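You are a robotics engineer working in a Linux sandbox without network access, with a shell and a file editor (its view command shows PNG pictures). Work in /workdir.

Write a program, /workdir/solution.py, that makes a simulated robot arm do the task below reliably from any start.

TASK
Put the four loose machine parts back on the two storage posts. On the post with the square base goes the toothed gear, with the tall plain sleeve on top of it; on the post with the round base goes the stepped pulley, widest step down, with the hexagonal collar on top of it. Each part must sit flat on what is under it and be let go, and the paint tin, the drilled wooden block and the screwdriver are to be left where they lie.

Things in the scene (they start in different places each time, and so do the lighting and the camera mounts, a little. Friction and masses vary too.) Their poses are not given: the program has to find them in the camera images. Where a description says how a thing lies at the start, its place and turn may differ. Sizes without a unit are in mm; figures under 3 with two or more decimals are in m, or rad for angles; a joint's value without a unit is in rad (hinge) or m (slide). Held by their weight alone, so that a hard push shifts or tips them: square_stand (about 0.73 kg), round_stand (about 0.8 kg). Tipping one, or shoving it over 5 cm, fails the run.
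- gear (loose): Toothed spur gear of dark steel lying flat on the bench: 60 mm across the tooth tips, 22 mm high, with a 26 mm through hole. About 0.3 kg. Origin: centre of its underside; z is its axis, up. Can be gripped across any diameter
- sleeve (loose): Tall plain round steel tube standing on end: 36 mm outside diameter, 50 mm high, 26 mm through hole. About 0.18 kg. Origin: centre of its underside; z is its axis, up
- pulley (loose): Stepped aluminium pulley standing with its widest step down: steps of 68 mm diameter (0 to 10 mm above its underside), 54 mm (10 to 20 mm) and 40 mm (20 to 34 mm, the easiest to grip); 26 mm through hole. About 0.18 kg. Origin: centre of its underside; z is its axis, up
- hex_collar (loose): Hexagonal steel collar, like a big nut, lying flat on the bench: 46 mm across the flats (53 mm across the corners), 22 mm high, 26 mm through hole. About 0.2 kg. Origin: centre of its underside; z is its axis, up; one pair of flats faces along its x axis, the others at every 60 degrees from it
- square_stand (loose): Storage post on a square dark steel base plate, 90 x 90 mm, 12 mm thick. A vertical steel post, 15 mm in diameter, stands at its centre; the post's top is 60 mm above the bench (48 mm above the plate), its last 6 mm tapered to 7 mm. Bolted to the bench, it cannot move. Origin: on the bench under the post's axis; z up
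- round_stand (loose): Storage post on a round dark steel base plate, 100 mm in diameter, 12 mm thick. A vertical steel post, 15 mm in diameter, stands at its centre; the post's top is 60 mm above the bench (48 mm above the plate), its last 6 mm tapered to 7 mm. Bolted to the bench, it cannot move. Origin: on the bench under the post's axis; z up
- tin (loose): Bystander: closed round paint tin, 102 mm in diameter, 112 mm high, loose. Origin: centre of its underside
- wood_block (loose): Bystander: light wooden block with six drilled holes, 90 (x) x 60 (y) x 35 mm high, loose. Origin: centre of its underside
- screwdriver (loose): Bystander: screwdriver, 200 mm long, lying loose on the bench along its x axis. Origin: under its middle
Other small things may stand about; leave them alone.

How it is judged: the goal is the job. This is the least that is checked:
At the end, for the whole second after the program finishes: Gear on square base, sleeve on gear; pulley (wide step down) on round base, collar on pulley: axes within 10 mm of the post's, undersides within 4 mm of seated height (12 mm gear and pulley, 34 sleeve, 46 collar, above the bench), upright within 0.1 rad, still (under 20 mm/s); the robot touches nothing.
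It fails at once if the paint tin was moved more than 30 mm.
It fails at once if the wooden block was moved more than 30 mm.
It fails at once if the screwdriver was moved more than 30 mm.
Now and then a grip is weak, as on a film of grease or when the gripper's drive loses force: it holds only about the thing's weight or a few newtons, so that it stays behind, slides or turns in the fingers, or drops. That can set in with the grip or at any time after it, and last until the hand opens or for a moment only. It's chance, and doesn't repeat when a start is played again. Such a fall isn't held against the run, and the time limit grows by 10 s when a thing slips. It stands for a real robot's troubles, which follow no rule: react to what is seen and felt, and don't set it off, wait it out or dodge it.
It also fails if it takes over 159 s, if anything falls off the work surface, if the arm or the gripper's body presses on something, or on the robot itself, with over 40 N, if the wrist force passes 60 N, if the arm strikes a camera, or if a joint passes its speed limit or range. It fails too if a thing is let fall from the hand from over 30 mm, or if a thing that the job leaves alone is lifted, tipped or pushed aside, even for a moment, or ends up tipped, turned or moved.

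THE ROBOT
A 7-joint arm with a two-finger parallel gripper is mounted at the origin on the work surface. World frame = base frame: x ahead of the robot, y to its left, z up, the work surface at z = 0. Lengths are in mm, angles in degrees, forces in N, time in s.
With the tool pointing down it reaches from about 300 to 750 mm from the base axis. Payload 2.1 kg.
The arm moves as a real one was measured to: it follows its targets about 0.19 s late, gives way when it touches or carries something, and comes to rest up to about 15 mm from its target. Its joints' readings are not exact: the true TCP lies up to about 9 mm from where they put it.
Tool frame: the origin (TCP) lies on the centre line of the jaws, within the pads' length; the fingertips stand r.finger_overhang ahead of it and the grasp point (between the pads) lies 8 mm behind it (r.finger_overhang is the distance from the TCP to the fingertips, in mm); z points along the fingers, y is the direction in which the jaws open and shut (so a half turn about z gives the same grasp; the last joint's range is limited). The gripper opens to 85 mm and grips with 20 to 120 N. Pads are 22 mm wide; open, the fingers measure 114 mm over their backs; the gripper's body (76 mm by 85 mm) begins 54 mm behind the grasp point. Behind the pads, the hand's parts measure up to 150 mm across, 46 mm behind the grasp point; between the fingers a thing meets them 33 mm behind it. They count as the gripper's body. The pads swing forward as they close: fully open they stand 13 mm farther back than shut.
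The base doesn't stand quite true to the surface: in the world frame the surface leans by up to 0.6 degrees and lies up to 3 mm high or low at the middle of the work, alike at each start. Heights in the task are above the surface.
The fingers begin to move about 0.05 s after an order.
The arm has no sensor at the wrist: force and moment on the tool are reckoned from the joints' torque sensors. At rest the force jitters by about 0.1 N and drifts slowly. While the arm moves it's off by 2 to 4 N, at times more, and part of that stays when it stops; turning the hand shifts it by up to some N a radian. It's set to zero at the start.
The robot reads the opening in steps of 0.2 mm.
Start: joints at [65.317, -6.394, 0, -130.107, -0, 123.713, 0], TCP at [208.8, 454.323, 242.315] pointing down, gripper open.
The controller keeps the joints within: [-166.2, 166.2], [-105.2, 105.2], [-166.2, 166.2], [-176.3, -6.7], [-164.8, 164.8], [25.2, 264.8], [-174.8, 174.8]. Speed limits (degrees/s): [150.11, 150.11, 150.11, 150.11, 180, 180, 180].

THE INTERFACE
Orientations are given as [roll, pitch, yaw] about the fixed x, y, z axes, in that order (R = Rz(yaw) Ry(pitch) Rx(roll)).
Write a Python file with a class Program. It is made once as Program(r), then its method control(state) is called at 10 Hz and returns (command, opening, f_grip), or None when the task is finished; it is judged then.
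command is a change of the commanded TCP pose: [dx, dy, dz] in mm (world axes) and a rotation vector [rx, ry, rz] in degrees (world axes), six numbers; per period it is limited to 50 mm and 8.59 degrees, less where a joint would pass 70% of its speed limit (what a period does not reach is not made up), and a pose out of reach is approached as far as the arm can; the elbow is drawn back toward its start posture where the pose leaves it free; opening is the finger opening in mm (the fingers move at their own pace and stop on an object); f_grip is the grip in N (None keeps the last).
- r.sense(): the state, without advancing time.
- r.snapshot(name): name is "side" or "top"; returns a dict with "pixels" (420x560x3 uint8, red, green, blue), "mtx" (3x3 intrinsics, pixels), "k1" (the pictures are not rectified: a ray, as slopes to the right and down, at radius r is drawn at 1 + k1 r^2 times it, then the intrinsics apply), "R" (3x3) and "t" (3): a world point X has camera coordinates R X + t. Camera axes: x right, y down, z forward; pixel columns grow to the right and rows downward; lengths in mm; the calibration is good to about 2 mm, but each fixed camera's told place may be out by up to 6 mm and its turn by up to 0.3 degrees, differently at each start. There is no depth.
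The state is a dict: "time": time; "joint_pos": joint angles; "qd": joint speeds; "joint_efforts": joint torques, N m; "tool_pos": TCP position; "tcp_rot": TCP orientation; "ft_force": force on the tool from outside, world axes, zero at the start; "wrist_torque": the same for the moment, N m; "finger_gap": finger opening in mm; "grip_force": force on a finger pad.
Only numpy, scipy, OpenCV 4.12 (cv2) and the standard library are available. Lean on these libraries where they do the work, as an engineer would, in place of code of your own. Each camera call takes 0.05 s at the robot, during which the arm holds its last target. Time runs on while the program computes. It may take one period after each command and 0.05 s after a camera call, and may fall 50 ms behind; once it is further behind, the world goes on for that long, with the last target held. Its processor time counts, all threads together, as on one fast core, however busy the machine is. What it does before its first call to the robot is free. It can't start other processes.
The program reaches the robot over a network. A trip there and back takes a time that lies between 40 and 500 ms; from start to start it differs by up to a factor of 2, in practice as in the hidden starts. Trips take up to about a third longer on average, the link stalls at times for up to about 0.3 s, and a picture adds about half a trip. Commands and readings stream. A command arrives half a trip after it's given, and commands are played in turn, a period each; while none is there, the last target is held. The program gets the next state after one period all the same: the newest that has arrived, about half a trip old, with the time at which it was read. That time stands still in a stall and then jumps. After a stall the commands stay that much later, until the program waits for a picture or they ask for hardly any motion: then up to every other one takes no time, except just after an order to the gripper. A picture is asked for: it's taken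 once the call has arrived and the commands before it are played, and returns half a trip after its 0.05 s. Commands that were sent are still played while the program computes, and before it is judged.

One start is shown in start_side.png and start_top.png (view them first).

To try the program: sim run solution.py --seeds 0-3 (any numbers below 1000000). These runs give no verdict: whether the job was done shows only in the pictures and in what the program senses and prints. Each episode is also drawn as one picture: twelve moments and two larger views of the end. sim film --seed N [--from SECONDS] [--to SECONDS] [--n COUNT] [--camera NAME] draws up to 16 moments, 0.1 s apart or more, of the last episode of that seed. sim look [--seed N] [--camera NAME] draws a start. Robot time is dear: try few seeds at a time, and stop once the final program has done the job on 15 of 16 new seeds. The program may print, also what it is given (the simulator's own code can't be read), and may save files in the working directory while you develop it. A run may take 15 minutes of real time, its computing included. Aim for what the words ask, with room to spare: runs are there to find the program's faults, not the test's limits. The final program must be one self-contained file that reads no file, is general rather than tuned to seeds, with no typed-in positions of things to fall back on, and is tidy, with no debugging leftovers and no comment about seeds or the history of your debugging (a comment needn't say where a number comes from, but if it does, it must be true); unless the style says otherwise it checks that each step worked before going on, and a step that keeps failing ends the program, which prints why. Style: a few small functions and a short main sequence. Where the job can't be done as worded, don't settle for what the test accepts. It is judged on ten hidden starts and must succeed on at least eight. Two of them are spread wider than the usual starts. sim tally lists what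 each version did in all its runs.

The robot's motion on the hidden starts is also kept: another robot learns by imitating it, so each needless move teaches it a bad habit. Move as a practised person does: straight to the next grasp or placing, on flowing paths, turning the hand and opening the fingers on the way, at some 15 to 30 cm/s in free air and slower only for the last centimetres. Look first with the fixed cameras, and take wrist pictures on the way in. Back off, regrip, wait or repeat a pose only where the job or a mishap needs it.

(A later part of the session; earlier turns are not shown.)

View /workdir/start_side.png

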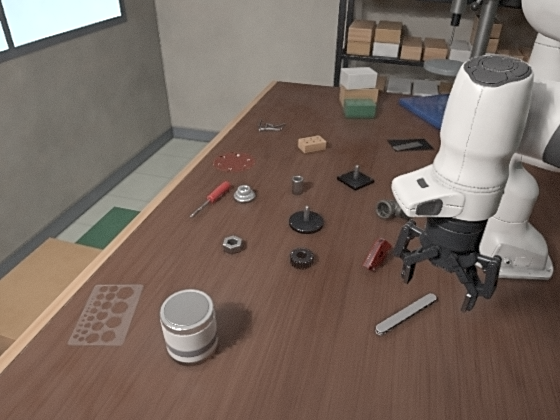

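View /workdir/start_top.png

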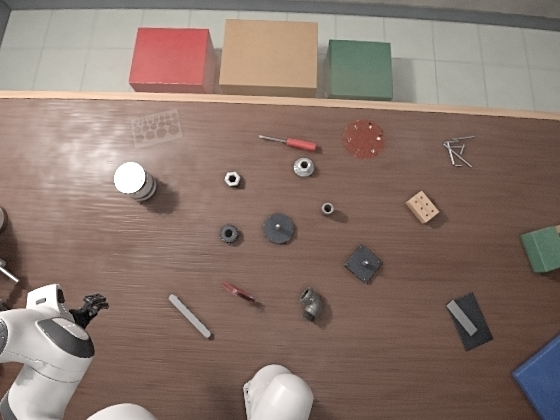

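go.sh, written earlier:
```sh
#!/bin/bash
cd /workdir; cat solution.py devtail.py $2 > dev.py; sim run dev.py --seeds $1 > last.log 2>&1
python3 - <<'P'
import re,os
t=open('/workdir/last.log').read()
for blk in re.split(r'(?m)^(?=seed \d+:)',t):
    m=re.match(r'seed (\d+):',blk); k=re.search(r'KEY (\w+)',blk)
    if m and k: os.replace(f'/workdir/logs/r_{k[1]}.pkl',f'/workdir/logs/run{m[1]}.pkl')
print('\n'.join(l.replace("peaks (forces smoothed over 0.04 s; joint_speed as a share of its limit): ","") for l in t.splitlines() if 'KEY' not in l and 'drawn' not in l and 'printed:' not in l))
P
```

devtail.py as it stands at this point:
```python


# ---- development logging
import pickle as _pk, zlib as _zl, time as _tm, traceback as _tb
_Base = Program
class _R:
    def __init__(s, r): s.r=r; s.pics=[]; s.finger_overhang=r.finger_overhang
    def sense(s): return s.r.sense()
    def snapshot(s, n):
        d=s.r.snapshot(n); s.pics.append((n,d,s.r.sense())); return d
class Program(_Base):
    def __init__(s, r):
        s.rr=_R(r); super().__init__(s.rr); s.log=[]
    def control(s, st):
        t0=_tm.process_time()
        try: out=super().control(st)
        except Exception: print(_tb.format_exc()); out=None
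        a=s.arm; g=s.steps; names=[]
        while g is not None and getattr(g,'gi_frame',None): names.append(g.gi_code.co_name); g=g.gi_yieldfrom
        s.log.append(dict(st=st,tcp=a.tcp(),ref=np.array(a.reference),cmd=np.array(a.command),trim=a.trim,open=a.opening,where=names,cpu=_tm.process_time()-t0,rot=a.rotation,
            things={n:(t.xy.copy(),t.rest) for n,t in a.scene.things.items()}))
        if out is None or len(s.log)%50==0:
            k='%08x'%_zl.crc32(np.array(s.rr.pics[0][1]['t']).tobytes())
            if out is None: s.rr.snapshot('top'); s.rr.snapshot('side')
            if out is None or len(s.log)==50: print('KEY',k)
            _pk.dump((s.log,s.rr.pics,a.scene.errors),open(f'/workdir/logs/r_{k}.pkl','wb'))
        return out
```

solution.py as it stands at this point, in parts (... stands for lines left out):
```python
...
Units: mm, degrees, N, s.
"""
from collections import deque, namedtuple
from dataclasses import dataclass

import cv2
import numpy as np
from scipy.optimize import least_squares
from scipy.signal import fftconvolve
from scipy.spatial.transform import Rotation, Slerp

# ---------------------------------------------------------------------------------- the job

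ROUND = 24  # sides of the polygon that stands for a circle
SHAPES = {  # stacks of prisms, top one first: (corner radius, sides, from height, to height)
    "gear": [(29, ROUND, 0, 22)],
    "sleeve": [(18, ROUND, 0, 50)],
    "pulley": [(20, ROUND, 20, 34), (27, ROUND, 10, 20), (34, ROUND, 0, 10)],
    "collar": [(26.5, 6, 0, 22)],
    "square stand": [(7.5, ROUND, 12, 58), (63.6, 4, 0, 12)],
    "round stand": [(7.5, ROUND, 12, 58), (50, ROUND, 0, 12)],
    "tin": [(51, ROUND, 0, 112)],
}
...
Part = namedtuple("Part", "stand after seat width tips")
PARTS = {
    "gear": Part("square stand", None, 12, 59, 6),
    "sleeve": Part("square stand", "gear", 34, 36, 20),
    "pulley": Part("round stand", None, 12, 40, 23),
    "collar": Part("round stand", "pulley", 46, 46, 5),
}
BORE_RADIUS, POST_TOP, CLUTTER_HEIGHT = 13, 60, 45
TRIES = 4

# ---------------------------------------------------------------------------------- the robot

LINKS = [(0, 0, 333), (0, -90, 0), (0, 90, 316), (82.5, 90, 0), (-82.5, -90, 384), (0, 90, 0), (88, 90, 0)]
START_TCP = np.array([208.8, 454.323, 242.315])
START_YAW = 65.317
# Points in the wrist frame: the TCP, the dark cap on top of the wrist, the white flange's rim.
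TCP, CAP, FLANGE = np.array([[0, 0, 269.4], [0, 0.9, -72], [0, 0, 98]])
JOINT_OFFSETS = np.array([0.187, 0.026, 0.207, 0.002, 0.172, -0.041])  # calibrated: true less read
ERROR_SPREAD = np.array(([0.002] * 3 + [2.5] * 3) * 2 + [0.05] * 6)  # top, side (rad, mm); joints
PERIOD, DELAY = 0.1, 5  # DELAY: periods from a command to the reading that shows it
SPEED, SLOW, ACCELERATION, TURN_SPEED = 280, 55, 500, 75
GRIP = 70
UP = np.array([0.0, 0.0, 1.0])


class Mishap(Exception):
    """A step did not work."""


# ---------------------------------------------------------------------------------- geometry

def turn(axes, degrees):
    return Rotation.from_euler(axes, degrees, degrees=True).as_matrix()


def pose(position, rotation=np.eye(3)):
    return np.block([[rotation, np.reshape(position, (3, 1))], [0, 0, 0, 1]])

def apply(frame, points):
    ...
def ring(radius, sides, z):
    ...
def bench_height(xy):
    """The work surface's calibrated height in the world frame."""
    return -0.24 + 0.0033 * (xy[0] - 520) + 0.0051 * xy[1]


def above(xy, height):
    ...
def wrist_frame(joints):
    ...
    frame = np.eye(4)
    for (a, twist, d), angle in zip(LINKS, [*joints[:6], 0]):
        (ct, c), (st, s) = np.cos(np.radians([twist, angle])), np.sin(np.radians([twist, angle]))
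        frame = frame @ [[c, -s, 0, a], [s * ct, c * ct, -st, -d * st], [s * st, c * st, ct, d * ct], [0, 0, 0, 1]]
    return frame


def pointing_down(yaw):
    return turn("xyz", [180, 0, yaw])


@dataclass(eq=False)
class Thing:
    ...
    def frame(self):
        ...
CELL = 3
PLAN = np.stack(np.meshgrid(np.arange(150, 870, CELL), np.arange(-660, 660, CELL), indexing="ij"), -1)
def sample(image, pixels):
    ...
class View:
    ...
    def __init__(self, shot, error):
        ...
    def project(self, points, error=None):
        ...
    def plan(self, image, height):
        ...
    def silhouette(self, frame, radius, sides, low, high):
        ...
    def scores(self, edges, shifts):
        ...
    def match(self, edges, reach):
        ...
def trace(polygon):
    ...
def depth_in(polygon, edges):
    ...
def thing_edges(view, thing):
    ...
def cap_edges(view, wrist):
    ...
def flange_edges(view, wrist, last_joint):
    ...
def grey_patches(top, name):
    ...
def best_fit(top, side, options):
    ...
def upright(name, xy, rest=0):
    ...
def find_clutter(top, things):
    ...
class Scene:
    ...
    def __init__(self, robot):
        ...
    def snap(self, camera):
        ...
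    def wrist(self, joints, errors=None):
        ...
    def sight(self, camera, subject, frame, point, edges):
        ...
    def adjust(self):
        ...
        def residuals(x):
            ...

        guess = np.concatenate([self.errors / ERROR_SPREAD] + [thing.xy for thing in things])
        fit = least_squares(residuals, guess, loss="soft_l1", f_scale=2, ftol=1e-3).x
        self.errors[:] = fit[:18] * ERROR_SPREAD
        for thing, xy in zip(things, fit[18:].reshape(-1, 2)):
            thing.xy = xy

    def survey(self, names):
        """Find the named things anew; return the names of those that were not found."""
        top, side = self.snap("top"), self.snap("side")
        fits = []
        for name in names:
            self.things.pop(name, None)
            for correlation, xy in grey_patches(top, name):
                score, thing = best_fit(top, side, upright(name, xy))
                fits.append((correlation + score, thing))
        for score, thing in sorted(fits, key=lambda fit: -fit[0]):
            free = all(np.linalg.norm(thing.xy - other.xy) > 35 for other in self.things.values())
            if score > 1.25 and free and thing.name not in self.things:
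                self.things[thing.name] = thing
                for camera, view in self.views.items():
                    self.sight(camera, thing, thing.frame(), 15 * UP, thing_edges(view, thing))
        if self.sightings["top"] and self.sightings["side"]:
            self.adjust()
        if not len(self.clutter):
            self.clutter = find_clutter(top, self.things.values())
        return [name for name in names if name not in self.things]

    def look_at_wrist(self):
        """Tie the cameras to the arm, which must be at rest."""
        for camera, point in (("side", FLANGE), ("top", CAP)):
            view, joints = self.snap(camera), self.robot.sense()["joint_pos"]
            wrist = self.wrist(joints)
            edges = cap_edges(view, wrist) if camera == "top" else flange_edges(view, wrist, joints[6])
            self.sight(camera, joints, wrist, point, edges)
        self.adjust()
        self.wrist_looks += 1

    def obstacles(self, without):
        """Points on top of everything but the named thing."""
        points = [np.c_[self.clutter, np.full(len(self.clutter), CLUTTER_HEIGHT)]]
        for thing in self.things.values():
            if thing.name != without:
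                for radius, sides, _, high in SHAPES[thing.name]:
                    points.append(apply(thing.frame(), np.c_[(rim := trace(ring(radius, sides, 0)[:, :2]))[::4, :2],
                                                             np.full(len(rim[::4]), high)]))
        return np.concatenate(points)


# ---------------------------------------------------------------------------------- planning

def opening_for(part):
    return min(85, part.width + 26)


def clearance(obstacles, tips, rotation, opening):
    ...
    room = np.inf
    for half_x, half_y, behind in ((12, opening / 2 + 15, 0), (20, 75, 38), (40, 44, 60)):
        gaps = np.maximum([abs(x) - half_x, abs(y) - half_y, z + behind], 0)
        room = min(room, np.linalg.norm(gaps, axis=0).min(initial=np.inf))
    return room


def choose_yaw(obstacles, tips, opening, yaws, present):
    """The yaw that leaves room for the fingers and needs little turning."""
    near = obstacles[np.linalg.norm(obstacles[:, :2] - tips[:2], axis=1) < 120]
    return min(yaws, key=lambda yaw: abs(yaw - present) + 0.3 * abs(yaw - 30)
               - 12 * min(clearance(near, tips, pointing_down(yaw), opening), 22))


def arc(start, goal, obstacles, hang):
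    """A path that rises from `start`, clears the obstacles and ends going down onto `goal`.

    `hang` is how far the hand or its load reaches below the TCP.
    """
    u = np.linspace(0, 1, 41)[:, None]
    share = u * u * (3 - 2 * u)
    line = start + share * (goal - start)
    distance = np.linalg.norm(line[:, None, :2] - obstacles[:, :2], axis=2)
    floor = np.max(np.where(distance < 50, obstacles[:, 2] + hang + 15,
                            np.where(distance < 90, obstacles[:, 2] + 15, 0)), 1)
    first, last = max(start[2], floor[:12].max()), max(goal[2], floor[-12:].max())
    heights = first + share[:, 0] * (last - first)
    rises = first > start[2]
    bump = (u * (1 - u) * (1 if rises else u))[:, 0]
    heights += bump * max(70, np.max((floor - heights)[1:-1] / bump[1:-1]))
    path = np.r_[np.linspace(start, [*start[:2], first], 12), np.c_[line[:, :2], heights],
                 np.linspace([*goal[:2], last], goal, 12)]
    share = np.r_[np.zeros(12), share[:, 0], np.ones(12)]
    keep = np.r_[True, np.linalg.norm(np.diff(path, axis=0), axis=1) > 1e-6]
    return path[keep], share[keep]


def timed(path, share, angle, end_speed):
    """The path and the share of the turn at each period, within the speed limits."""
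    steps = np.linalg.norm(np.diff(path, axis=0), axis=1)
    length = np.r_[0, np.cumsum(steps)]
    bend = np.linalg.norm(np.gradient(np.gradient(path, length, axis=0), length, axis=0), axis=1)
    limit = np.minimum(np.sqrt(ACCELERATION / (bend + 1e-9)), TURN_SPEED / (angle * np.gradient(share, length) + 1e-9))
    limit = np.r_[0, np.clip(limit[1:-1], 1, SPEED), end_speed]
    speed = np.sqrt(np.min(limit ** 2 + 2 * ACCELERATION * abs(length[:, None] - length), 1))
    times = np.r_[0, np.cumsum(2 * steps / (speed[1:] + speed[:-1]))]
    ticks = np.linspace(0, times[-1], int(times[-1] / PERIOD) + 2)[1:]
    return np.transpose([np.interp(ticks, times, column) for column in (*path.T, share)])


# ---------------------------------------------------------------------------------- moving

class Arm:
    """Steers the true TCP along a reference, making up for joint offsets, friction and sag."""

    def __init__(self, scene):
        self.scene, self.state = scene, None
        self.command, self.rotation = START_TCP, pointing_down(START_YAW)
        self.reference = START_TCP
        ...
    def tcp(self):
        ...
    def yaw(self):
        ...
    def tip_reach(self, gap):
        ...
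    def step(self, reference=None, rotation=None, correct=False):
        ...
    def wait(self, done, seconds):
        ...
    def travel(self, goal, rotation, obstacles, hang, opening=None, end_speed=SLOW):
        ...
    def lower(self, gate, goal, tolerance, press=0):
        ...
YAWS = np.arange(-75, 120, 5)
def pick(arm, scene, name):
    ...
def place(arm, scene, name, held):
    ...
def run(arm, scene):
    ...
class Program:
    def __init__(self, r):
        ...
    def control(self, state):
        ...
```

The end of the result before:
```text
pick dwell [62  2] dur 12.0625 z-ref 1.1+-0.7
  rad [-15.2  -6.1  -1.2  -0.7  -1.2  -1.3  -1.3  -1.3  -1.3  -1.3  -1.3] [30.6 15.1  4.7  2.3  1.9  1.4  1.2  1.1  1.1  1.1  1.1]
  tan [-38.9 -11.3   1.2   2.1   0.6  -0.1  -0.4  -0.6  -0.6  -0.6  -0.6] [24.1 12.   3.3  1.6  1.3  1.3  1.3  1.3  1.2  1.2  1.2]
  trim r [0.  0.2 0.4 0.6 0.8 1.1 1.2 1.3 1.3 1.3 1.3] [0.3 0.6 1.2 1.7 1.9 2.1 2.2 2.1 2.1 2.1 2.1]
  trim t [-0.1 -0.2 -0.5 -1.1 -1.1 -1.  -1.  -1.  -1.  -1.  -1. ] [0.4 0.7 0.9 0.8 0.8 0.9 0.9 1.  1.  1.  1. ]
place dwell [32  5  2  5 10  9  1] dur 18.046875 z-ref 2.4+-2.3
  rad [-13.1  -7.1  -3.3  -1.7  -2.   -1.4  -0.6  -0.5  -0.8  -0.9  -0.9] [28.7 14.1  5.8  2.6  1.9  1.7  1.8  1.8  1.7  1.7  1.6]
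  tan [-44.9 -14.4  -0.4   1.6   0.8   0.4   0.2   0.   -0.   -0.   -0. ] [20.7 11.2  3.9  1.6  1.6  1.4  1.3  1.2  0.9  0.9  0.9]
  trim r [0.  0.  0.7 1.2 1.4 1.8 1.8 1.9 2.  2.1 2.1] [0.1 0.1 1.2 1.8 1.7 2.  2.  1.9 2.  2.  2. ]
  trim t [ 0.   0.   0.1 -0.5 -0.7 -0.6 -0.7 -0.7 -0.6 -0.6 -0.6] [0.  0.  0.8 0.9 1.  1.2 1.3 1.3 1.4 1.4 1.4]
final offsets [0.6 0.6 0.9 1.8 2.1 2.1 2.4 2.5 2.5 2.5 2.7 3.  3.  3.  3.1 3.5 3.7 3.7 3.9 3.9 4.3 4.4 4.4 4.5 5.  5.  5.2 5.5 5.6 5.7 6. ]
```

```bash
cd /workdir; cat > offs.py <<'E'
import pickle,sys,numpy as np,util,cv2
from solution import *
seeds=[s for a in sys.argv[1].split(',') for s in (range(int(a.split('-')[0]),int(a.split('-')[-1])+1))]
rows=[]
for s in seeds:
    log,pics,err=pickle.load(open(f'logs/run{s}.pkl','rb'))
    top=View(pics[-2][1],err[:6]); 
    for n in ('sleeve','collar'):
        if n not in log[-1]['things'] or log[-1]['things'][n][1]==0: continue
        xy=log[-1]['things'][PARTS[n].stand][0]; h=PARTS[n].seat+SHAPES[n][0][3]; F=pose(above(xy,h))
        best=None
        for y in (range(0,60,5) if n=='collar' else [0]):
            F=pose(above(xy,h),turn('z',y))
            e=np.r_[trace(top.project(apply(F,ring(*SHAPES[n][0][:2],0)))),trace(top.project(apply(F,ring(13,24,0))))]
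            m=top.match(e,2.3); best=m if best is None or m[0]>best[0] else best
        o,*ax=top.project(above(xy,h)+[[0,0,0],[1,0,0],[0,1,0]]); d=np.linalg.solve(np.transpose(ax-o),best[1])
        i=next(i for i,l in enumerate(log) if l['things'][n][1]>0); j=max(k for k in range(i) if log[k]['st']['grip_force']>30)
        l=log[j]; e=(l['tcp']-l['ref'])[:2]; r=l['rot'][:2,:2]
        tilt=(turn('xyz',l['st']['tcp_rot'])[:2,2])*57.3
        rows.append(np.r_[d,e,d-e,(d-e)@r])
        if len(sys.argv)>2: print(s,n,'off',d,'track',e,'rest',d-e,'tool',(d-e)@r,'tilt',tilt,'ref-post',(l['ref'][:2]-xy)@r)
rows=np.array(rows);print('off, track, rest, rest in tool\n',rows.mean(0),'\n',rows.std(0),'\n',np.sort(np.hypot(*rows[:,:2].T)).round(1))
E
python3 offs.py 0-15 v
```

```text
0 sleeve off [ 1.74 -1.81] track [ 2.2  -1.43] rest [-0.45 -0.38] tool [-0.15 -0.57] tilt [-0.9  0.8] ref-post [1.17 0.  ]
0 collar off [2.4  0.61] track [0.77 1.54] rest [ 1.63 -0.93] tool [ 1.73 -0.72] tilt [-0.96  0.51] ref-post [ 2.34 -0.  ]
1 sleeve off [-1.68  5.06] track [-0.63  0.18] rest [-1.06  4.88] tool [ 3.39 -3.66] tilt [-0.9   0.07] ref-post [ 1.1 -0. ]
1 collar off [1.41 3.44] track [0.19 0.08] rest [1.22 3.36] tool [ 3.24 -1.52] tilt [-0.7  -0.63] ref-post [ 2.89 -0.  ]
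2 sleeve off [-1.73  1.4 ] track [-0.32 -1.4 ] rest [-1.41  2.8 ] tool [ 0.72 -3.05] tilt [-0.64 -0.78] ref-post [-0.45  0.  ]
2 collar off [-2.33  2.85] track [-1.85 -0.18] rest [-0.48  3.03] tool [ 1.8  -2.48] tilt [-1.09 -0.45] ref-post [ 1.43 -0.  ]
3 sleeve off [-1.74  0.99] track [1.6  1.33] rest [-3.35 -0.33] tool [-1.19 -3.15] tilt [-1.11  0.07] ref-post [0.58 0.  ]
3 collar off [-1.97  3.12] track [ 0.15 -0.83] rest [-2.12  3.95] tool [ 0.72 -4.42] tilt [-0.69  0.67] ref-post [ 1.24 -0.  ]
4 sleeve off [3.2  2.46] track [ 3.16 -2.79] rest [0.04 5.25] tool [ 5.18 -0.87] tilt [-0.86  0.34] ref-post [ 0.89 -0.  ]
4 collar off [-0.1   1.15] track [1.03 0.01] rest [-1.14  1.14] tool [ 0.93 -1.32] tilt [-1.1  -0.27] ref-post [0.95 0.  ]
5 sleeve off [-1.    3.21] track [ 1.06 -0.08] rest [-2.06  3.29] tool [ 2.11 -3.26] tilt [-1.01 -0.35] ref-post [0.51 0.  ]
5 collar off [0.38 3.63] track [ 3.1  -0.08] rest [-2.72  3.71] tool [-0.5  -4.57] tilt [-0.74  0.61] ref-post [2.06 0.  ]
6 collar off [0.61 3.51] track [-0.14  0.64] rest [0.75 2.87] tool [ 1.23 -2.7 ] tilt [-0.68  0.8 ] ref-post [3.75 0.  ]
7 sleeve off [4.36 3.63] track [1.94 0.57] rest [2.42 3.06] tool [ 3.63 -1.44] tilt [-0.73  0.5 ] ref-post [0.6 0. ]
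7 collar off [-0.83  1.65] track [1.49 0.23] rest [-2.32  1.42] tool [-1.3  -2.39] tilt [-1.03  0.13] ref-post [3.86 0.  ]
8 sleeve off [1.87 2.2 ] track [3.45 2.16] rest [-1.58  0.05] tool [-1.18 -1.05] tilt [-0.87  0.07] ref-post [1.6 0. ]
8 collar off [-0.3   3.88] track [-0.5  0.3] rest [0.2  3.59] tool [ 2.46 -2.62] tilt [-0.67  0.52] ref-post [-0.43 -0.  ]
9 sleeve off [-0.64  0.06] track [ 1.63 -1.42] rest [-2.27  1.48] tool [ 0.38 -2.68] tilt [-0.95  0.21] ref-post [0.8 0. ]
9 collar off [-0.51  3.59] track [0.74 1.21] rest [-1.25  2.38] tool [ 0.11 -2.69] tilt [-1.03  0.18] ref-post [3.36 0.  ]
10 sleeve off [-3.84  3.43] track [-1.22  0.42] rest [-2.62  3.01] tool [ 1.93 -3.49] tilt [-0.84 -0.56] ref-post [ 2.15 -0.  ]
10 collar off [1.66 6.06] track [0.54 0.15] rest [1.12 5.91] tool [ 1.12 -5.91] tilt [-0.72  0.6 ] ref-post [2.1 0. ]
11 sleeve off [-1.06  6.27] track [-0.95  1.13] rest [-0.11  5.14] tool [ 2.08 -4.7 ] tilt [-0.98 -0.2 ] ref-post [1.32 0.  ]
11 collar off [-0.22  3.78] track [1.66 1.11] rest [-1.87  2.66] tool [ 0.28 -3.24] tilt [-1.06  0.41] ref-post [1.88 0.  ]
12 sleeve off [-1.89 -2.96] track [2.1  0.72] rest [-3.99 -3.67] tool [-5.02 -2.07] tilt [-0.6  -0.45] ref-post [0.66 0.  ]
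12 collar off [-0.34  4.24] track [ 1.34 -0.14] rest [-1.68  4.38] tool [ 0.74 -4.63] tilt [-0.87 -0.73] ref-post [1.3 0. ]
13 sleeve off [-1.27  4.19] track [-0.6 -0.2] rest [-0.67  4.39] tool [ 2.93 -3.34] tilt [-0.86 -0.74] ref-post [1.9 0. ]
13 collar off [0.05 4.97] track [0.44 1.07] rest [-0.39  3.9 ] tool [ 2.73 -2.81] tilt [-0.89 -0.  ] ref-post [2.16 0.  ]
14 sleeve off [-4.41  2.15] track [-0.67  1.15] rest [-3.74  1.  ] tool [-0.67 -3.81] tilt [-1.1   0.51] ref-post [ 2.42 -0.  ]
14 collar off [0.63 0.01] track [1.77 1.22] rest [-1.14 -1.2 ] tool [-1.38 -0.91] tilt [-0.83  0.71] ref-post [ 0.74 -0.  ]
15 sleeve off [0.45 5.53] track [ 1.56 -0.74] rest [-1.11  6.27] tool [ 3.18 -5.52] tilt [-0.54  0.35] ref-post [-0.46  0.  ]
15 collar off [-0.11  3.19] track [ 3.19 -0.87] rest [-3.3   4.06] tool [-1.71 -4.94] tilt [-0.51  0.08] ref-post [0.83 0.  ]
off, track, rest, rest in tool
 [-0.23  2.76  0.91  0.16 -1.14  2.6   0.95 -2.92] 
 [1.86 2.08 1.37 1.04 1.56 2.25 2.01 1.43] 
 [0.6 0.6 1.2 1.8 2.  2.2 2.5 2.5 2.9 3.2 3.4 3.5 3.6 3.6 3.7 3.7 3.7 3.7 3.8 3.9 4.  4.3 4.4 4.9 5.  5.1 5.3 5.5 5.7 6.3 6.4]
```

```bash
cd /workdir; cat > ba2.py <<'E'
import pickle,sys,glob,numpy as np,util,cv2
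import solution as S
from solution import *
from scipy.sparse import lil_matrix
from scipy.optimize._numdiff import approx_derivative
seeds=[s for a in sys.argv[1].split(',') for s in (range(int(a.split('-')[0]),int(a.split('-')[-1])+1))]
class R:
    def __init__(s,d): s.d=d
    def snapshot(s,n): return s.d[n]
def begin(d):
    sc=Scene(R(d)); sc.survey(list(SHAPES)); return sc
def wrist(sc,cam,shot,q):
    sc.robot.d={cam:shot}; v=sc.snap(cam); w=sc.wrist(q)
    sc.sight(cam,q,w,CAP if cam=='top' else FLANGE,cap_edges(v,w) if cam=='top' else flange_edges(v,w,q[6]))
D=[]
for f in sorted(glob.glob('logs/p[23]_*')):
    pics=pickle.load(open(f,'rb'))[1]; sc=begin(pics[0]); touch=[]
    for p in pics[1:]:
        for c in ('top','side'): wrist(sc,c,p[c],p['st']['joint_pos'])
        if p.get('tag')=='touch': touch.append(p['st']['joint_pos'])
    D.append((sc,list(sc.things.values()),touch,[]))
for s in seeds:
    log,pics,err=pickle.load(open(f'logs/run{s}.pkl','rb')); sc=begin({p[0]:p[1] for p in pics[:2]})
    for c,shot,st in pics[2:6]: wrist(sc,c,shot,st['joint_pos'])
    sc.adjust(); sc.robot.d={p[0]:p[1] for p in pics[-2:]}; top,side=sc.snap('top'),sc.snap('side'); things=list(sc.things.values()); rel=[]
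    for n in ('sleeve','collar'):
        if n not in log[-1]['things'] or log[-1]['things'][n][1]==0: continue
        score,t=best_fit(top,side,upright(n,sc.things[PARTS[n].stand].xy,PARTS[n].seat))
        for c,v in sc.views.items(): sc.sight(c,t,t.frame(),SHAPES[n][0][3]*UP,thing_edges(v,t))
        i=next(i for i,l in enumerate(log) if l['things'][n][1]>0); j=max(k for k in range(i) if log[k]['st']['grip_force']>30)
        things.append(t); rel.append((len(things)-1,log[j]['st']['joint_pos']))
    D.append((sc,things,[],rel))
G=6+3+3+1+2;N=12+18
def res(g,x,d,show=False):
    sc,things,touch,rel=d; bench=lambda p:g[6]+(g[7]*(p[0]-520)+g[8]*p[1])/1000
    P={t:np.r_[t.xy+x[12+2*i:14+2*i],bench(t.xy)+t.rest] for i,t in enumerate(things)}; W=lambda q:wrist_frame(q[:6]+g[:6])
    r=[]
    for k,c in enumerate(('top','side')):
        pts=[P[s]+s.rotation@p if isinstance(s,Thing) else apply(W(s),g[9:12] if c=='top' else [0,0,g[12]]) for s,p,_ in sc.sightings[c]]
        r.append((sc.views[c].project(np.array(pts),x[6*k:6*k+6]*([.001]*3+[1]*3))-[s[2] for s in sc.sightings[c]]).ravel())
    rt=[(p:=apply(W(q),TCP+11*UP))[2]-bench(p) for q in touch]
    rr=[]
    for i,q in rel:
        T=W(q)@pose(TCP,turn('z',q[6])); rr.append(((P[things[i]]+25*UP-T[:3,3])@T[:3,:3])[1]-g[13])
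    if show: return np.concatenate(r),rt,rr
    return np.concatenate([x[:12]/np.array(([1.7]*3+[2.2]*3)*2),x[12:]/50,np.concatenate(r)/.25,np.array(rt)/.3,np.array(rr)/.9])
for tp in (.01,3):
    g0=np.r_[np.zeros(9),0,0,-72,98,0,0]; gp=np.array([.5]*6+[2,6,6]+[5,1,6,6,tp,1])
    f=lambda z:np.concatenate([(z[:G]-g0)/gp]+[res(z[:G],z[G+N*i:G+N*i+N],d) for i,d in enumerate(D)])
    z=np.r_[g0,np.zeros(N*len(D))]; sp=lil_matrix((len(f(z)),len(z))); sp[:,:G]=1; o=G
    for i,d in enumerate(D):
        n=len(res(z[:G],z[G:G+N],d)); sp[o:o+n,G+N*i:G+N*i+N]=1; o+=n
    for it in range(6):
        r=f(z); J=approx_derivative(f,z,method='2-point',abs_step=1e-4,sparsity=sp).toarray(); w=1/np.sqrt(np.maximum(1,abs(r)/2)) if it else np.ones(len(r))
        J=J*w[:,None]; C=np.linalg.inv(J.T@J); z=z-C@J.T@(r*w)
    g=z[:G];sd=np.sqrt(np.diag(C))[:G]; np.set_printoptions(precision=3)
    print('cost',(f(z)**2).sum(),len(r),'\n joints',g[:6],sd[:6],'\n bench',g[6:9],'cap',g[9:12],sd[9:12],'flange',g[12],'tool y',g[13],sd[13]);np.set_printoptions(precision=2)
    Q=[res(g,z[G+N*i:G+N*i+N],d,True) for i,d in enumerate(D)]
    for k in range(3): a=np.concatenate([q[k] for q in Q]); print('  rms',a.std().round(2),'mean',a.mean().round(2),np.sort(abs(a))[-6:])
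    X=z[G:].reshape(-1,N);print('  cam mean',X[:,:12].mean(0))
    for q in D[2][2]: print('  tcp err',apply(wrist_frame(q),TCP),apply(wrist_frame(q[:6]+g[:6]),TCP)-apply(wrist_frame(q),TCP))
E
OMP_NUM_THREADS=1 python3 ba2.py 0-15
```

```text
cost 920.7194578250862 1840 
 joints [ 0.017 -0.003  0.477  0.085  0.894 -0.597] [0.086 0.05  0.09  0.06  0.183 0.143] 
 bench [-0.323  4.397  4.977] cap [ -1.494   0.524 -73.513] [0.493 0.52  0.865] flange 97.50305507841733 tool y -0.0003251892605120178 0.009997840887700641
  rms 0.19 mean 0.0 [0.81 0.84 0.92 0.95 1.04 1.06]
  rms 0.05 mean 0.01 [0.04 0.06 0.06 0.06 0.07 0.15]
  rms 0.5 mean -0.08 [0.83 0.85 0.87 0.9  0.99 1.01]
  cam mean [ 0.47 -0.22  1.03 -1.03 -0.51  0.03 -0.99 -0.99 -0.27 -0.3   0.32  0.34]
  tcp err [447.89 128.7   11.49] [-3.3   4.34 -0.48]
  tcp err [604.64 -56.49  11.11] [-1.36  7.42 -0.35]
  tcp err [ 405.85 -189.8     9.64] [ 0.19  5.02 -0.46]
cost 918.0649794645999 1840 
 joints [ 0.033 -0.007  0.447  0.048  0.745 -0.426] [0.087 0.05  0.092 0.064 0.206 0.181] 
 bench [-0.252  4.222  5.019] cap [ -1.117   0.608 -73.416] [0.548 0.523 0.867] flange 97.6622825795002 tool y -0.7466781713384638 0.47419199529281825
  rms 0.19 mean 0.0 [0.81 0.84 0.92 0.93 1.04 1.06]
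  rms 0.04 mean 0.01 [0.04 0.05 0.06 0.06 0.06 0.14]
  rms 0.49 mean -0.0 [0.67 0.79 0.91 0.93 1.05 1.21]
  cam mean [ 0.47 -0.15  1.03 -0.98 -0.5   0.04 -0.98 -1.01 -0.27 -0.24  0.3   0.37]
  tcp err [447.89 128.7   11.49] [-2.8   4.21 -0.39]
  tcp err [604.64 -56.49  11.11] [-0.92  6.94 -0.3 ]
  tcp err [ 405.85 -189.8     9.64] [ 0.51  4.66 -0.37]
```

```bash
cd /workdir; python3 - <<'E'
import pickle,numpy as np,util
rows=[]
for s in range(16):
    log,pics,err=pickle.load(open(f'logs/run{s}.pkl','rb'))
    for i in range(1,len(log)):
        if 'lower' in log[i]['where'] and 'lower' not in log[i-1]['where']:
            k=i-1
            while 'travel' in log[k]['where']: k-=1
            a,b=log[k]['ref'],log[i]['ref']; u=b[:2]/np.linalg.norm(b[:2]); t=np.array([-u[1],u[0]])
            d=(b-a)[:2]; need=lambda m:(log[i+m-4]['trim'][:2]+b[:2]-log[i+m]['tcp'][:2])
            rows.append([d@u,d@t,np.linalg.norm(b[:2]),'place' in log[i]['where'],need(6)@u,need(6)@t,need(9)@u,need(9)@t])
r=np.array(rows)
X=np.c_[np.ones(len(r)),np.clip(r[:,0]/100,-1,1),np.clip(r[:,1]/100,-1,1),r[:,2]/100-5.5,r[:,3]]
for c in range(4,8):
    w=np.linalg.lstsq(X,r[:,c],rcond=None)[0]; print(w,r[:,c].std().round(2),(r[:,c]-X@w).std().round(2))
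E
```

```text
[-0.68  3.01  0.46 -0.42  1.28] 2.61 1.8
[-0.3   0.06 -2.05 -0.27  0.34] 2.5 1.54
[-0.4   3.96  0.22 -0.48  1.7 ] 3.0 1.66
[-0.51  0.06 -1.   -0.26  0.08] 1.85 1.57
```

```bash
cd /workdir; cp solution.py v1.py; python3 - <<'E'
s=open('solution.py').read()
def rep(a,b):
    global s
    assert a in s,a
    s=s.replace(a,b)
rep("[0, 0.9, -72], [0, 0, 98]","[-1.5, 0.5, -73.5], [0, 0, 97.5]")
rep("[0.187, 0.026, 0.207, 0.002, 0.172, -0.041]","[0.017, -0.003, 0.477, 0.085, 0.894, -0.597]")
rep("-0.24 + 0.0033 * (xy[0] - 520) + 0.0051 * xy[1]","-0.32 + 0.0044 * (xy[0] - 520) + 0.005 * xy[1]")
rep("import least_squares","import least_squares, linprog")
rep("13, 60, 45","13, 60, 50")
rep('''    """A step did not work."""
''','''    """A step did not work."""


class WeakGrip(Mishap):
    """The grip has lost its force, but the part is still between the fingers."""
''')
a=s.index('    def survey(self'); b=s.index('    def look_at_wrist')
s=s[:a]+'''    def survey(self, names):
        """Find the named things anew; return the names of those that were not seen."""
        top, side = self.snap("top"), self.snap("side")
        fits = []
        for name in names:
            for belief, options in self.guesses(top, name):
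                score, thing = best_fit(top, side, options)
                fits.append((belief + score, thing))
        unseen = list(names)
        for score, thing in sorted(fits, key=lambda fit: -fit[0]):
            if score > 1.25 and thing.name in unseen and self.can_be(thing, unseen):
                unseen.remove(thing.name)
                self.things[thing.name] = thing
                for camera, view in self.views.items():
                    self.sight(camera, thing, thing.frame(), 15 * UP, thing_edges(view, thing))
        if all(self.sightings.values()):
            self.adjust()
        return unseen

    def guesses(self, top, name):
        """Where a thing may be: on a grey patch, or, a part that was dropped, on its seat or a base plate."""
        for correlation, xy in grey_patches(top, name):
            yield correlation, upright(name, xy)
        if name in PARTS and name in self.things:
            yield 0.75, upright(name, self.things[PARTS[name].stand].xy, PARTS[name].seat)

    def can_be(self, thing, unseen):
        """Whether a newly seen thing agrees with what else is known."""
        if thing.name in PARTS and thing.rest == PARTS[thing.name].seat:
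            return True
        if thing.name not in PARTS and thing.name in self.things:
            return np.linalg.norm(thing.xy - self.things[thing.name].xy) < 50
        return all(np.linalg.norm(thing.xy - other.xy) > 25 for other in self.things.values() if other.name not in unseen)

    def seated(self, name):
        thing, part = self.things[name], PARTS[name]
        return thing.rest == part.seat and np.linalg.norm(thing.xy - self.things[part.stand].xy) < 10

'''+s[b:]
a=s.index('    def obstacles(self'); b=s.index('# ---------------------------------------------------------------------------------- planning')
s=s[:a]+'''    def obstacles(self, without=None):
        """Points on top of everything but the named thing."""
        height = CLUTTER_HEIGHT if "tin" in self.things else height_of("tin")
        points = [np.c_[self.clutter, np.full(len(self.clutter), height)]]
        for thing in self.things.values():
            for radius, sides, _, high in SHAPES[thing.name] if thing.name != without else []:
                rim = trace(ring(radius, sides, 0)[:, :2])[::4, :2]
                points.append(apply(thing.frame(), np.c_[rim, np.full(len(rim), high)]))
        return np.concatenate(points)


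'''+s[b:]
rep('''def pointing_down(yaw):''','''def height_of(name):
    return SHAPES[name][0][3]


def heading(vector):
    return np.degrees(np.arctan2(vector[1], vector[0]))


def outward(point):
    """The level unit vector from the robot's base toward a point."""
    return np.r_[point[:2], 0] / np.linalg.norm(point[:2])


def pointing_down(yaw):''')
a=s.index('def arc(start'); b=s.index('def timed(')
s=s[:a]+'''def arc(start, goal, obstacles, hang):
    """The lowest smooth path over the obstacles that leaves upward and arrives downward.

    `hang` is how far the hand or its load reaches below the TCP. Returns the path's points and
    the share of the level distance covered at each.
    """
    u = np.linspace(0, 1, 41)
    bezier = np.c_[(1 - u) ** 3, 3 * u * (1 - u) ** 2, 3 * u ** 2 * (1 - u), u ** 3]
    share = bezier[:, 2] + bezier[:, 3]
    track = (start + np.outer(share, goal - start))[:, :2]
    distance = np.linalg.norm(track[:, None] - obstacles[:, :2], axis=2)
    under_fingers = np.max((distance < 62) * obstacles[:, 2], 1) + hang
    under_knuckles = np.max((distance < 90) * obstacles[:, 2], 1) - 25
    floor = np.maximum(under_fingers, under_knuckles) + 15
    bow = min(20, np.linalg.norm(track[-1] - track[0]) / 3)
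    controls = linprog(np.ones(4), np.r_[-bezier, [[1, -1, 0, 0], [0, 0, -1, 1]]],
                       -np.r_[floor, bow * (floor[0] > start[2]), bow],
                       bounds=[(start[2], None), (0, None), (0, None), (goal[2], None)]).x
    curve = np.c_[track, bezier @ controls]
    path = np.r_[np.linspace(start, curve[0], 12), curve, np.linspace(curve[-1], goal, 12)]
    keep = np.r_[True, np.linalg.norm(np.diff(path, axis=0), axis=1) > 1e-3]
    return path[keep], np.pad(share, 12, "edge")[keep]


'''+s[b:]
a=s.index('class Arm:')
s=s[:a]+'''Load = namedtuple("Load", "offset gap picked_at rotation")  # offset: the part's origin in the tool frame


class Arm:
    """Steers the true TCP along a reference, making up for joint offsets and friction."""

    def __init__(self, scene):
        self.scene, self.state = scene, None
        self.command = self.reference = START_TCP
        self.rotation = pointing_down(START_YAW)
        self.opening, self.load = 85, None
        self.drag, self.trim = 0.0, np.zeros(3)
        self.history = deque([(self.reference, self.trim)] * DELAY, DELAY)

    def tcp(self):
        return apply(self.scene.wrist(self.state["joint_pos"]), TCP)

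    def at_rest(self):
        return np.abs(self.state["qd"]).max() < 1.5

    def is_over(self, point):
        return np.linalg.norm(self.reference[:2] - point[:2]) < 10

    def tip_reach(self, gap):
        """How far the fingertips stand ahead of the TCP; they swing back as they open."""
        return self.scene.robot.finger_overhang - 57 + np.sqrt(57 ** 2 - (gap / 2 - 5.5) ** 2)

    def step(self, reference, rotation=None, correct=False):
        """Give one period's command. With `correct`, a sideways error is trimmed out."""
        if self.load and self.state["finger_gap"] < self.load.gap - 10:
            self.load = None
            raise Mishap("it slipped out of the fingers")
        rotation = self.rotation if rotation is None else rotation
        old_reference, old_trim = self.history[0]
        if correct and np.linalg.norm((reference - old_reference)[:2]) < 1:
            wanted = old_trim + (reference - self.tcp()) * [1, 1, 0]
            self.trim = np.clip(self.trim + 0.2 * (wanted - self.trim), -15, 15)
        # Joint friction holds the hand inward on the way down and outward on the way up.
        self.drag = np.clip(self.drag - 0.6 * (reference[2] - self.reference[2]), -3, 6.5 if self.load else 5)
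        command = reference + self.trim + self.drag * outward(reference) + self.state["tool_pos"] - self.tcp()
        twist = Rotation.from_matrix(rotation @ self.rotation.T).as_rotvec(degrees=True)
        change = np.r_[command - self.command, twist]
        self.command, self.reference, self.rotation = command, reference, rotation
        self.history.append((reference, self.trim))
        yield change, self.opening, GRIP

    def wait(self, done, seconds):
        """Hold still until done(); say whether that came in time."""
        for _ in range(round(seconds / PERIOD)):
            if done():
                break
            yield from self.step(self.reference)
        return done()

    def travel(self, goal, rotation, obstacles, hang, opening=None, end_speed=SLOW, check=None):
        """Fly in one arc to `goal`, turning the hand and setting the fingers on the way."""
        ends = Rotation.from_matrix([self.rotation, rotation])
        angle = np.degrees((ends[1] * ends[0].inv()).magnitude())
        reaching = np.clip((goal - self.reference) @ outward(goal) / 100, -1, 1)
        old_trim, new_trim = self.trim, 3.5 * reaching * outward(goal)  # friction leaves a reach short
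        for *point, share in timed(*arc(self.reference, goal, obstacles, hang), angle, end_speed):
            if check:
                check()
            if opening and share > 0.05:
                self.opening = opening
            self.trim = old_trim + share * (new_trim - old_trim)
            yield from self.step(np.array(point), Slerp([0, 1], ends)(min(share, 1)).as_matrix())

    def lower(self, gate, goal, tolerance, press=0):
        """Go straight down to the height `goal`, past `gate` only once in line with the path.

        Stops early on meeting something, and returns the height that was left to go.
        """
        forces = deque([self.state["ft_force"][2]], 10)
        in_line = False
        for _ in range(60):
            tcp, push = self.tcp(), self.state["ft_force"][2] - np.median(forces)
            overdue = self.history[0][0][2] < goal - press + 0.1
            if tcp[2] < goal + 3 or push > 15 or (self.at_rest() and (push > 6 or overdue)):
                return tcp[2] - goal
            forces.append(self.state["ft_force"][2])
            in_line = in_line or np.linalg.norm((tcp - self.reference)[:2]) < tolerance
            left = self.reference[2] - (goal - press if in_line else gate)
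            drop = np.clip(min(0.4 * left + 1, left), 0, SLOW * PERIOD)
            yield from self.step(self.reference - drop * UP, correct=True)
        raise Mishap("the hand would not come into line")

    def release(self, opening):
        """Stop pressing and open the fingers."""
        self.load, self.opening = None, opening
        yield from self.step(np.r_[self.reference[:2], max(self.reference[2], self.tcp()[2] - 4)])
        if not (yield from self.wait(lambda: self.state["finger_gap"] > opening - 20, 3)):
            raise Mishap("the fingers did not open")


# ---------------------------------------------------------------------------------- the steps

def pick(arm, scene, name):
    """Fly to a part and grip it."""
    part, thing = PARTS[name], scene.things[name]
    obstacles, opening = scene.obstacles(name), opening_for(part)
    tips = above(thing.xy, thing.rest + part.tips)
    entry = above(thing.xy, thing.rest + height_of(name) + arm.tip_reach(opening))
    if not arm.is_over(entry):
        across_flats = (heading(thing.rotation[:, 0]) + 30 - YAWS[0]) % 60 + YAWS[0] + np.array([0, 60, 120])
        rotation = choose_turn(obstacles, tips, opening, across_flats if name == "collar" else YAWS, arm.rotation)
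        yield from arm.travel(entry + 22 * UP, rotation, obstacles, arm.tip_reach(0), opening)
    if (yield from arm.lower(entry[2] + 2, tips[2] + arm.tip_reach(part.width), 8)) > 5:
        raise Mishap("a finger met something on the way down")
    arm.opening = 0
    yield from arm.step(arm.reference)
    if scene.wrist_looks < 2:
        scene.look_at_wrist()
    firm = yield from arm.wait(lambda: arm.state["grip_force"] > GRIP / 2, 1.2)
    gap = arm.state["finger_gap"]
    if not firm or not part.width - 8 < gap < part.width + 4:
        yield from arm.release(opening)
        raise Mishap(f"the fingers closed to {gap:.0f} mm") if firm else WeakGrip("the grip did not take")
    offset = (thing.frame()[:3, 3] - arm.tcp()) @ arm.rotation * [1, 0, 1]  # closing centres it between the pads
    arm.load = Load(offset, gap, arm.tcp(), arm.rotation)


def hang_of(name, load):
    """How far below the TCP a carried part may reach, should it slide in the fingers."""
    return load.offset[2] + height_of(name) - PARTS[name].tips - 10


def place(arm, scene, name):
    """Carry the gripped part to its post, lower it onto its seat and let go; say if it felt right."""
    part, load = PARTS[name], arm.load
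    post, obstacles = scene.things[part.stand].xy, scene.obstacles(name)
    beside = obstacles[(np.linalg.norm(obstacles[:, :2] - post, axis=1) > 40) & (obstacles[:, 2] > 20)]
    rotation = choose_turn(beside, above(post, part.seat + part.tips), opening_for(part),
                           [heading(arm.rotation[:, 0]), *YAWS], arm.rotation)
    entry, seat = (above(post, height) - rotation @ load.offset for height in (POST_TOP, part.seat))

    def check_grip():
        if arm.state["grip_force"] < GRIP / 4 and np.linalg.norm(arm.tcp() - load.picked_at) < 20:
            raise WeakGrip("the grip went weak")

    yield from arm.travel(entry + 25 * UP, rotation, obstacles, hang_of(name, load), check=check_grip)
    left = yield from arm.lower(entry[2] + 3, seat[2], 3.5, press=3)
    # A part that has slid in the fingers is seated early; one that stops below the post's top is on it.
    if left > min(POST_TOP - part.seat - 3, 25):
        raise Mishap(f"it stopped {left:.0f} mm above its seat")
    yield from arm.release(opening_for(part))
    scene.things[name] = Thing(name, post, np.eye(3), part.seat)
    if left > 6:
        raise Mishap(f"it was let go {left:.0f} mm early")


def put_back(arm, scene, name):
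    """Set the gripped part down where it was picked up."""
    load = arm.load
    if not arm.is_over(load.picked_at):
        yield from arm.travel(load.picked_at + 30 * UP, load.rotation, scene.obstacles(name), hang_of(name, load))
    yield from arm.lower(load.picked_at[2] + 25, load.picked_at[2], 8, press=3)
    thing = scene.things[name]
    scene.things[name] = Thing(name, (arm.tcp() + arm.rotation @ load.offset)[:2], thing.rotation, thing.rest)
    yield from arm.release(opening_for(PARTS[name]))


def look_again(arm, scene, name):
    """Swing the arm out of the cameras' way and find a part, and its stand, anew."""
    aside = turn("z", heading(arm.tcp()) - 40) @ [400, 0, 170]
    for lookout in (aside, START_TCP):
        rotation = pointing_down(np.clip(heading(arm.rotation[:, 0]), -30, 70))
        yield from arm.travel(lookout, rotation, scene.obstacles(), arm.tip_reach(0), opening_for(PARTS[name]), 0)
        if name not in scene.survey([name, PARTS[name].stand]):
            return
    raise Mishap("it is nowhere to be seen standing upright")


def fit_on_post(arm, scene, name):
    """Get one part onto its post, trying again after a mishap; say whether that worked."""
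    unsure = False
    for _ in range(TRIES):
        try:
            if arm.load:
                yield from put_back(arm, scene, name)
            if unsure:
                yield from look_again(arm, scene, name)
            if not scene.seated(name):
                yield from pick(arm, scene, name)
                yield from place(arm, scene, name)
            return True
        except Mishap as mishap:
            print(f"{name}: {mishap}")
            unsure = not isinstance(mishap, WeakGrip)
    return False


def run(arm, scene):
    missing = [name for name in scene.survey(list(SHAPES)) if name != "tin"]
    if missing:
        print("Stopped: could not find the", ", ".join(missing))
        return
    scene.clutter = find_clutter(scene.views["top"], scene.things.values())
    todo = list(PARTS)
    while todo:
        ready = [name for name in todo if PARTS[name].after not in todo]
        name = min(ready, key=lambda name: np.linalg.norm(scene.things[name].xy - arm.reference[:2]))
        if not (yield from fit_on_post(arm, scene, name)):
            print(f"Stopped: the {name} is not on its post after {TRIES} tries")
            return
        todo.remove(name)
    yield from arm.travel(arm.reference + 70 * UP, arm.rotation, scene.obstacles(), arm.tip_reach(0), end_speed=0)
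    print("All four parts are on their posts")


class Program:
    def __init__(self, r):
        scene = Scene(r)
        self.arm = Arm(scene)
        self.steps = run(self.arm, scene)

    def control(self, state):
        self.arm.state = state
        return next(self.steps, None)
'''
a=s.index('def choose_yaw'); b=s.index('def arc(')
s=s[:a]+'''def choose_turn(obstacles, tips, opening, yaws, present):
    """The hand's orientation, at one of the yaws, that leaves the fingers room and needs little turning."""
    near = obstacles[np.linalg.norm(obstacles[:, :2] - tips[:2], axis=1) < 120]

    def cost(yaw):
        room = min(clearance(near, tips, pointing_down(yaw), opening), 20)
        return abs(yaw - heading(present[:, 0])) + 0.3 * abs(yaw - 30) + 0.7 * (20 - room) ** 2

    return pointing_down(min(yaws, key=cost))


'''+s[b:]
rep("GRIP = 70\n","GRIP = 70\nYAWS = np.arange(-70, 111, 5)  # the hand's yaws; these keep the last joint well within its range\n")
open('solution.py','w').write(s)
d=open('devtail.py').read()
d=d.replace("        try: out=super().control(st)\n","        try: out=s.inner(st)\n")
d+='''    ended=False
    def inner(s, st):
        if not s.ended:
            out=s.hook(_Base.control(s,st))
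            if out is not None: return out
            s.ended=True; print('end at %.1f'%st['time']); s.steps=s.after()
        return _Base.control(s,st)
    def hook(s,out): return out
    def after(s):
        a=s.arm
        yield from a.travel(np.array([230,380,220.]),a.rotation,a.scene.obstacles(),50,end_speed=0)
'''
open('devtail.py','w').write(d)
E
cat > inject.py <<'E'
    # test hook: let each part go once at a random point of its carry
    def hook(s,out):
        a=s.arm
        if not hasattr(s,'rng'): s.rng=np.random.default_rng(int(abs(s.rr.pics[0][1]['t'][0])*1e4)); s.done=set(); s.n=0; s.when={}
        if out is None: return out
        g=s.steps.gi_yieldfrom
        if g is None or g.gi_code.co_name!='fit_on_post': return out
        name=g.gi_frame.f_locals['name']
        if a.load and name not in s.done:
            post=a.scene.things[PARTS[name].stand].xy
            w=s.when.setdefault(name,s.rng.uniform(-.1,1.1))
            sh=1-np.linalg.norm(a.tcp()[:2]-post)/np.linalg.norm(a.load.picked_at[:2]-post)
            sh=1-np.linalg.norm(a.reference[:2]-post)/np.linalg.norm(a.load.picked_at[:2]-post)
            s.c=getattr(s,'c',0)+(sh>.97)
            if (w<1 and sh>min(w,.96)) or s.c>5: s.done.add(name); s.n=2; s.g=a.load.gap; s.c=0; print('DROP',name,'%.2f t=%.1f'%(w,a.state['time']),a.reference.round())
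        if s.n: s.n-=1; return out[0],s.g+8,out[2]
        return out
E
./go.sh 16-19; python3 stats.py 16-19; python3 offs.py 16-19; ./go.sh 100-101 inject.py
```

```text
seed 16: ran (44.77 s, 0.29 s of it while the program computed)
  {'wrist_N': 14.36, 'joint_speed': 0.35}
    All four parts are on their posts
    end at 39.6
seed 17: ran (40.69 s, 0.38 s of it while the program computed)
  {'wrist_N': 14.38, 'joint_speed': 0.37}
    All four parts are on their posts
    end at 36.7
seed 18: ran (43.74 s, 0.69 s of it while the program computed)
  {'wrist_N': 17.8, 'joint_speed': 0.29}
    sleeve: the grip went weak
    sleeve: the grip went weak
    All four parts are on their posts
    end at 40.1
seed 19: ran (38.33 s, 0.73 s of it while the program computed)
  {'wrist_N': 13.61, 'joint_speed': 0.36}
    All four parts are on their posts
    end at 34.0
4 run
pick dwell [18] dur 11.5 z-ref -0.4+-0.7
  rad [-20.3  -5.7   0.8   2.    0.6   0.   -0.5  -0.7  -0.8  -0.8  -0.8] [40.5 20.2  5.8  1.9  1.8  1.6  1.8  2.   2.1  2.1  2.1]
  tan [-41.  -13.9  -0.6   2.1   1.    0.7   0.8   0.6   0.6   0.6   0.6] [24.2 11.2  4.4  1.6  1.5  1.3  1.3  1.3  1.3  1.3  1.3]
  trim r [2.1 2.  1.8 1.1 1.  1.1 1.2 1.3 1.3 1.3 1.3] [2.5 2.6 3.5 3.4 3.  3.  2.8 2.5 2.5 2.5 2.5]
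  trim t [ 0.   0.   0.1 -0.7 -0.9 -0.9 -1.1 -1.1 -1.1 -1.1 -1.1] [0.  0.  0.9 1.  1.  1.3 1.2 1.2 1.2 1.2 1.2]
place dwell [10  2  1  0  0  0  0  1  0  0  0  0  0  0  0  0  0  0  0  0  0  0  1  0  1] dur 19.5 z-ref 2.1+-0.7
  rad [-10.7  -6.7  -3.5  -0.7   0.1   0.7   1.    1.1   1.1   1.1   1.1] [36.1 13.8  4.3  2.   2.   2.7  3.1  3.   2.8  2.7  2.7]
  tan [-39.4 -12.7  -0.9   1.1   0.1   0.    0.   -0.2  -0.2  -0.3  -0.3] [21.5 10.1  3.7  2.4  1.4  1.2  1.4  1.2  1.1  1.1  1. ]
  trim r [1.1 1.1 2.  2.2 1.8 1.7 1.5 1.2 1.1 0.9 0.7] [2.9 2.9 3.6 3.2 2.6 2.3 2.1 2.  2.2 2.5 2.8]
  trim t [-0.  -0.   0.3 -0.2 -0.2 -0.1 -0.2 -0.2 -0.1 -0.1 -0.1] [0.  0.  1.  1.3 1.3 1.3 1.2 1.2 1.1 1.1 1.1]
final offsets [0.6 1.8 2.2 3.  3.  3.9 5.  5.6]
off, track, rest, rest in tool
 [ 1.45  0.2   1.28 -0.29  0.17  0.49  0.61 -0.11] 
 [2.86 1.6  3.11 0.96 0.92 1.41 1.16 1.16] 
 [1.1 1.8 2.3 2.4 2.9 4.3 5.4 5.6]
seed 100: ran (64.02 s, 1.62 s of it while the program computed)
  {'wrist_N': 12.95, 'joint_speed': 0.33}
    DROP gear -0.07 t=5.2 [661. 232.  16.]
    gear: the grip went weak
    gear: it was let go 8 mm early
    DROP pulley 0.12 t=19.4 [648. -36.  70.]
    pulley: the grip went weak
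    pulley: it slipped out of the fingers
    DROP collar -0.01 t=34.0 [426.  46.  15.]
    collar: the grip went weak
    DROP sleeve 0.58 t=43.8 [454. -42. 116.]
    sleeve: it slipped out of the fingers
    sleeve: it is nowhere to be seen standing upright
    sleeve: it is nowhere to be seen standing upright
    sleeve: it is nowhere to be seen standing upright
    Stopped: the sleeve is not on its post after 4 tries
    end at 60.5
seed 101: ran (77.33 s, 1.18 s of it while the program computed)
  {'wrist_N': 15.42, 'joint_speed': 0.31}
    DROP gear 0.74 t=7.2 [548. 233.  97.]
    gear: it slipped out of the fingers
    DROP sleeve 0.83 t=25.0 [578. 238. 127.]
    sleeve: it slipped out of the fingers
    DROP pulley 0.38 t=42.7 [ 561. -140.  121.]
    pulley: it slipped out of the fingers
    DROP collar 0.42 t=61.1 [607. 111.  96.]
    collar: it slipped out of the fingers
    All four parts are on their posts
    end at 72.6
2 run
```

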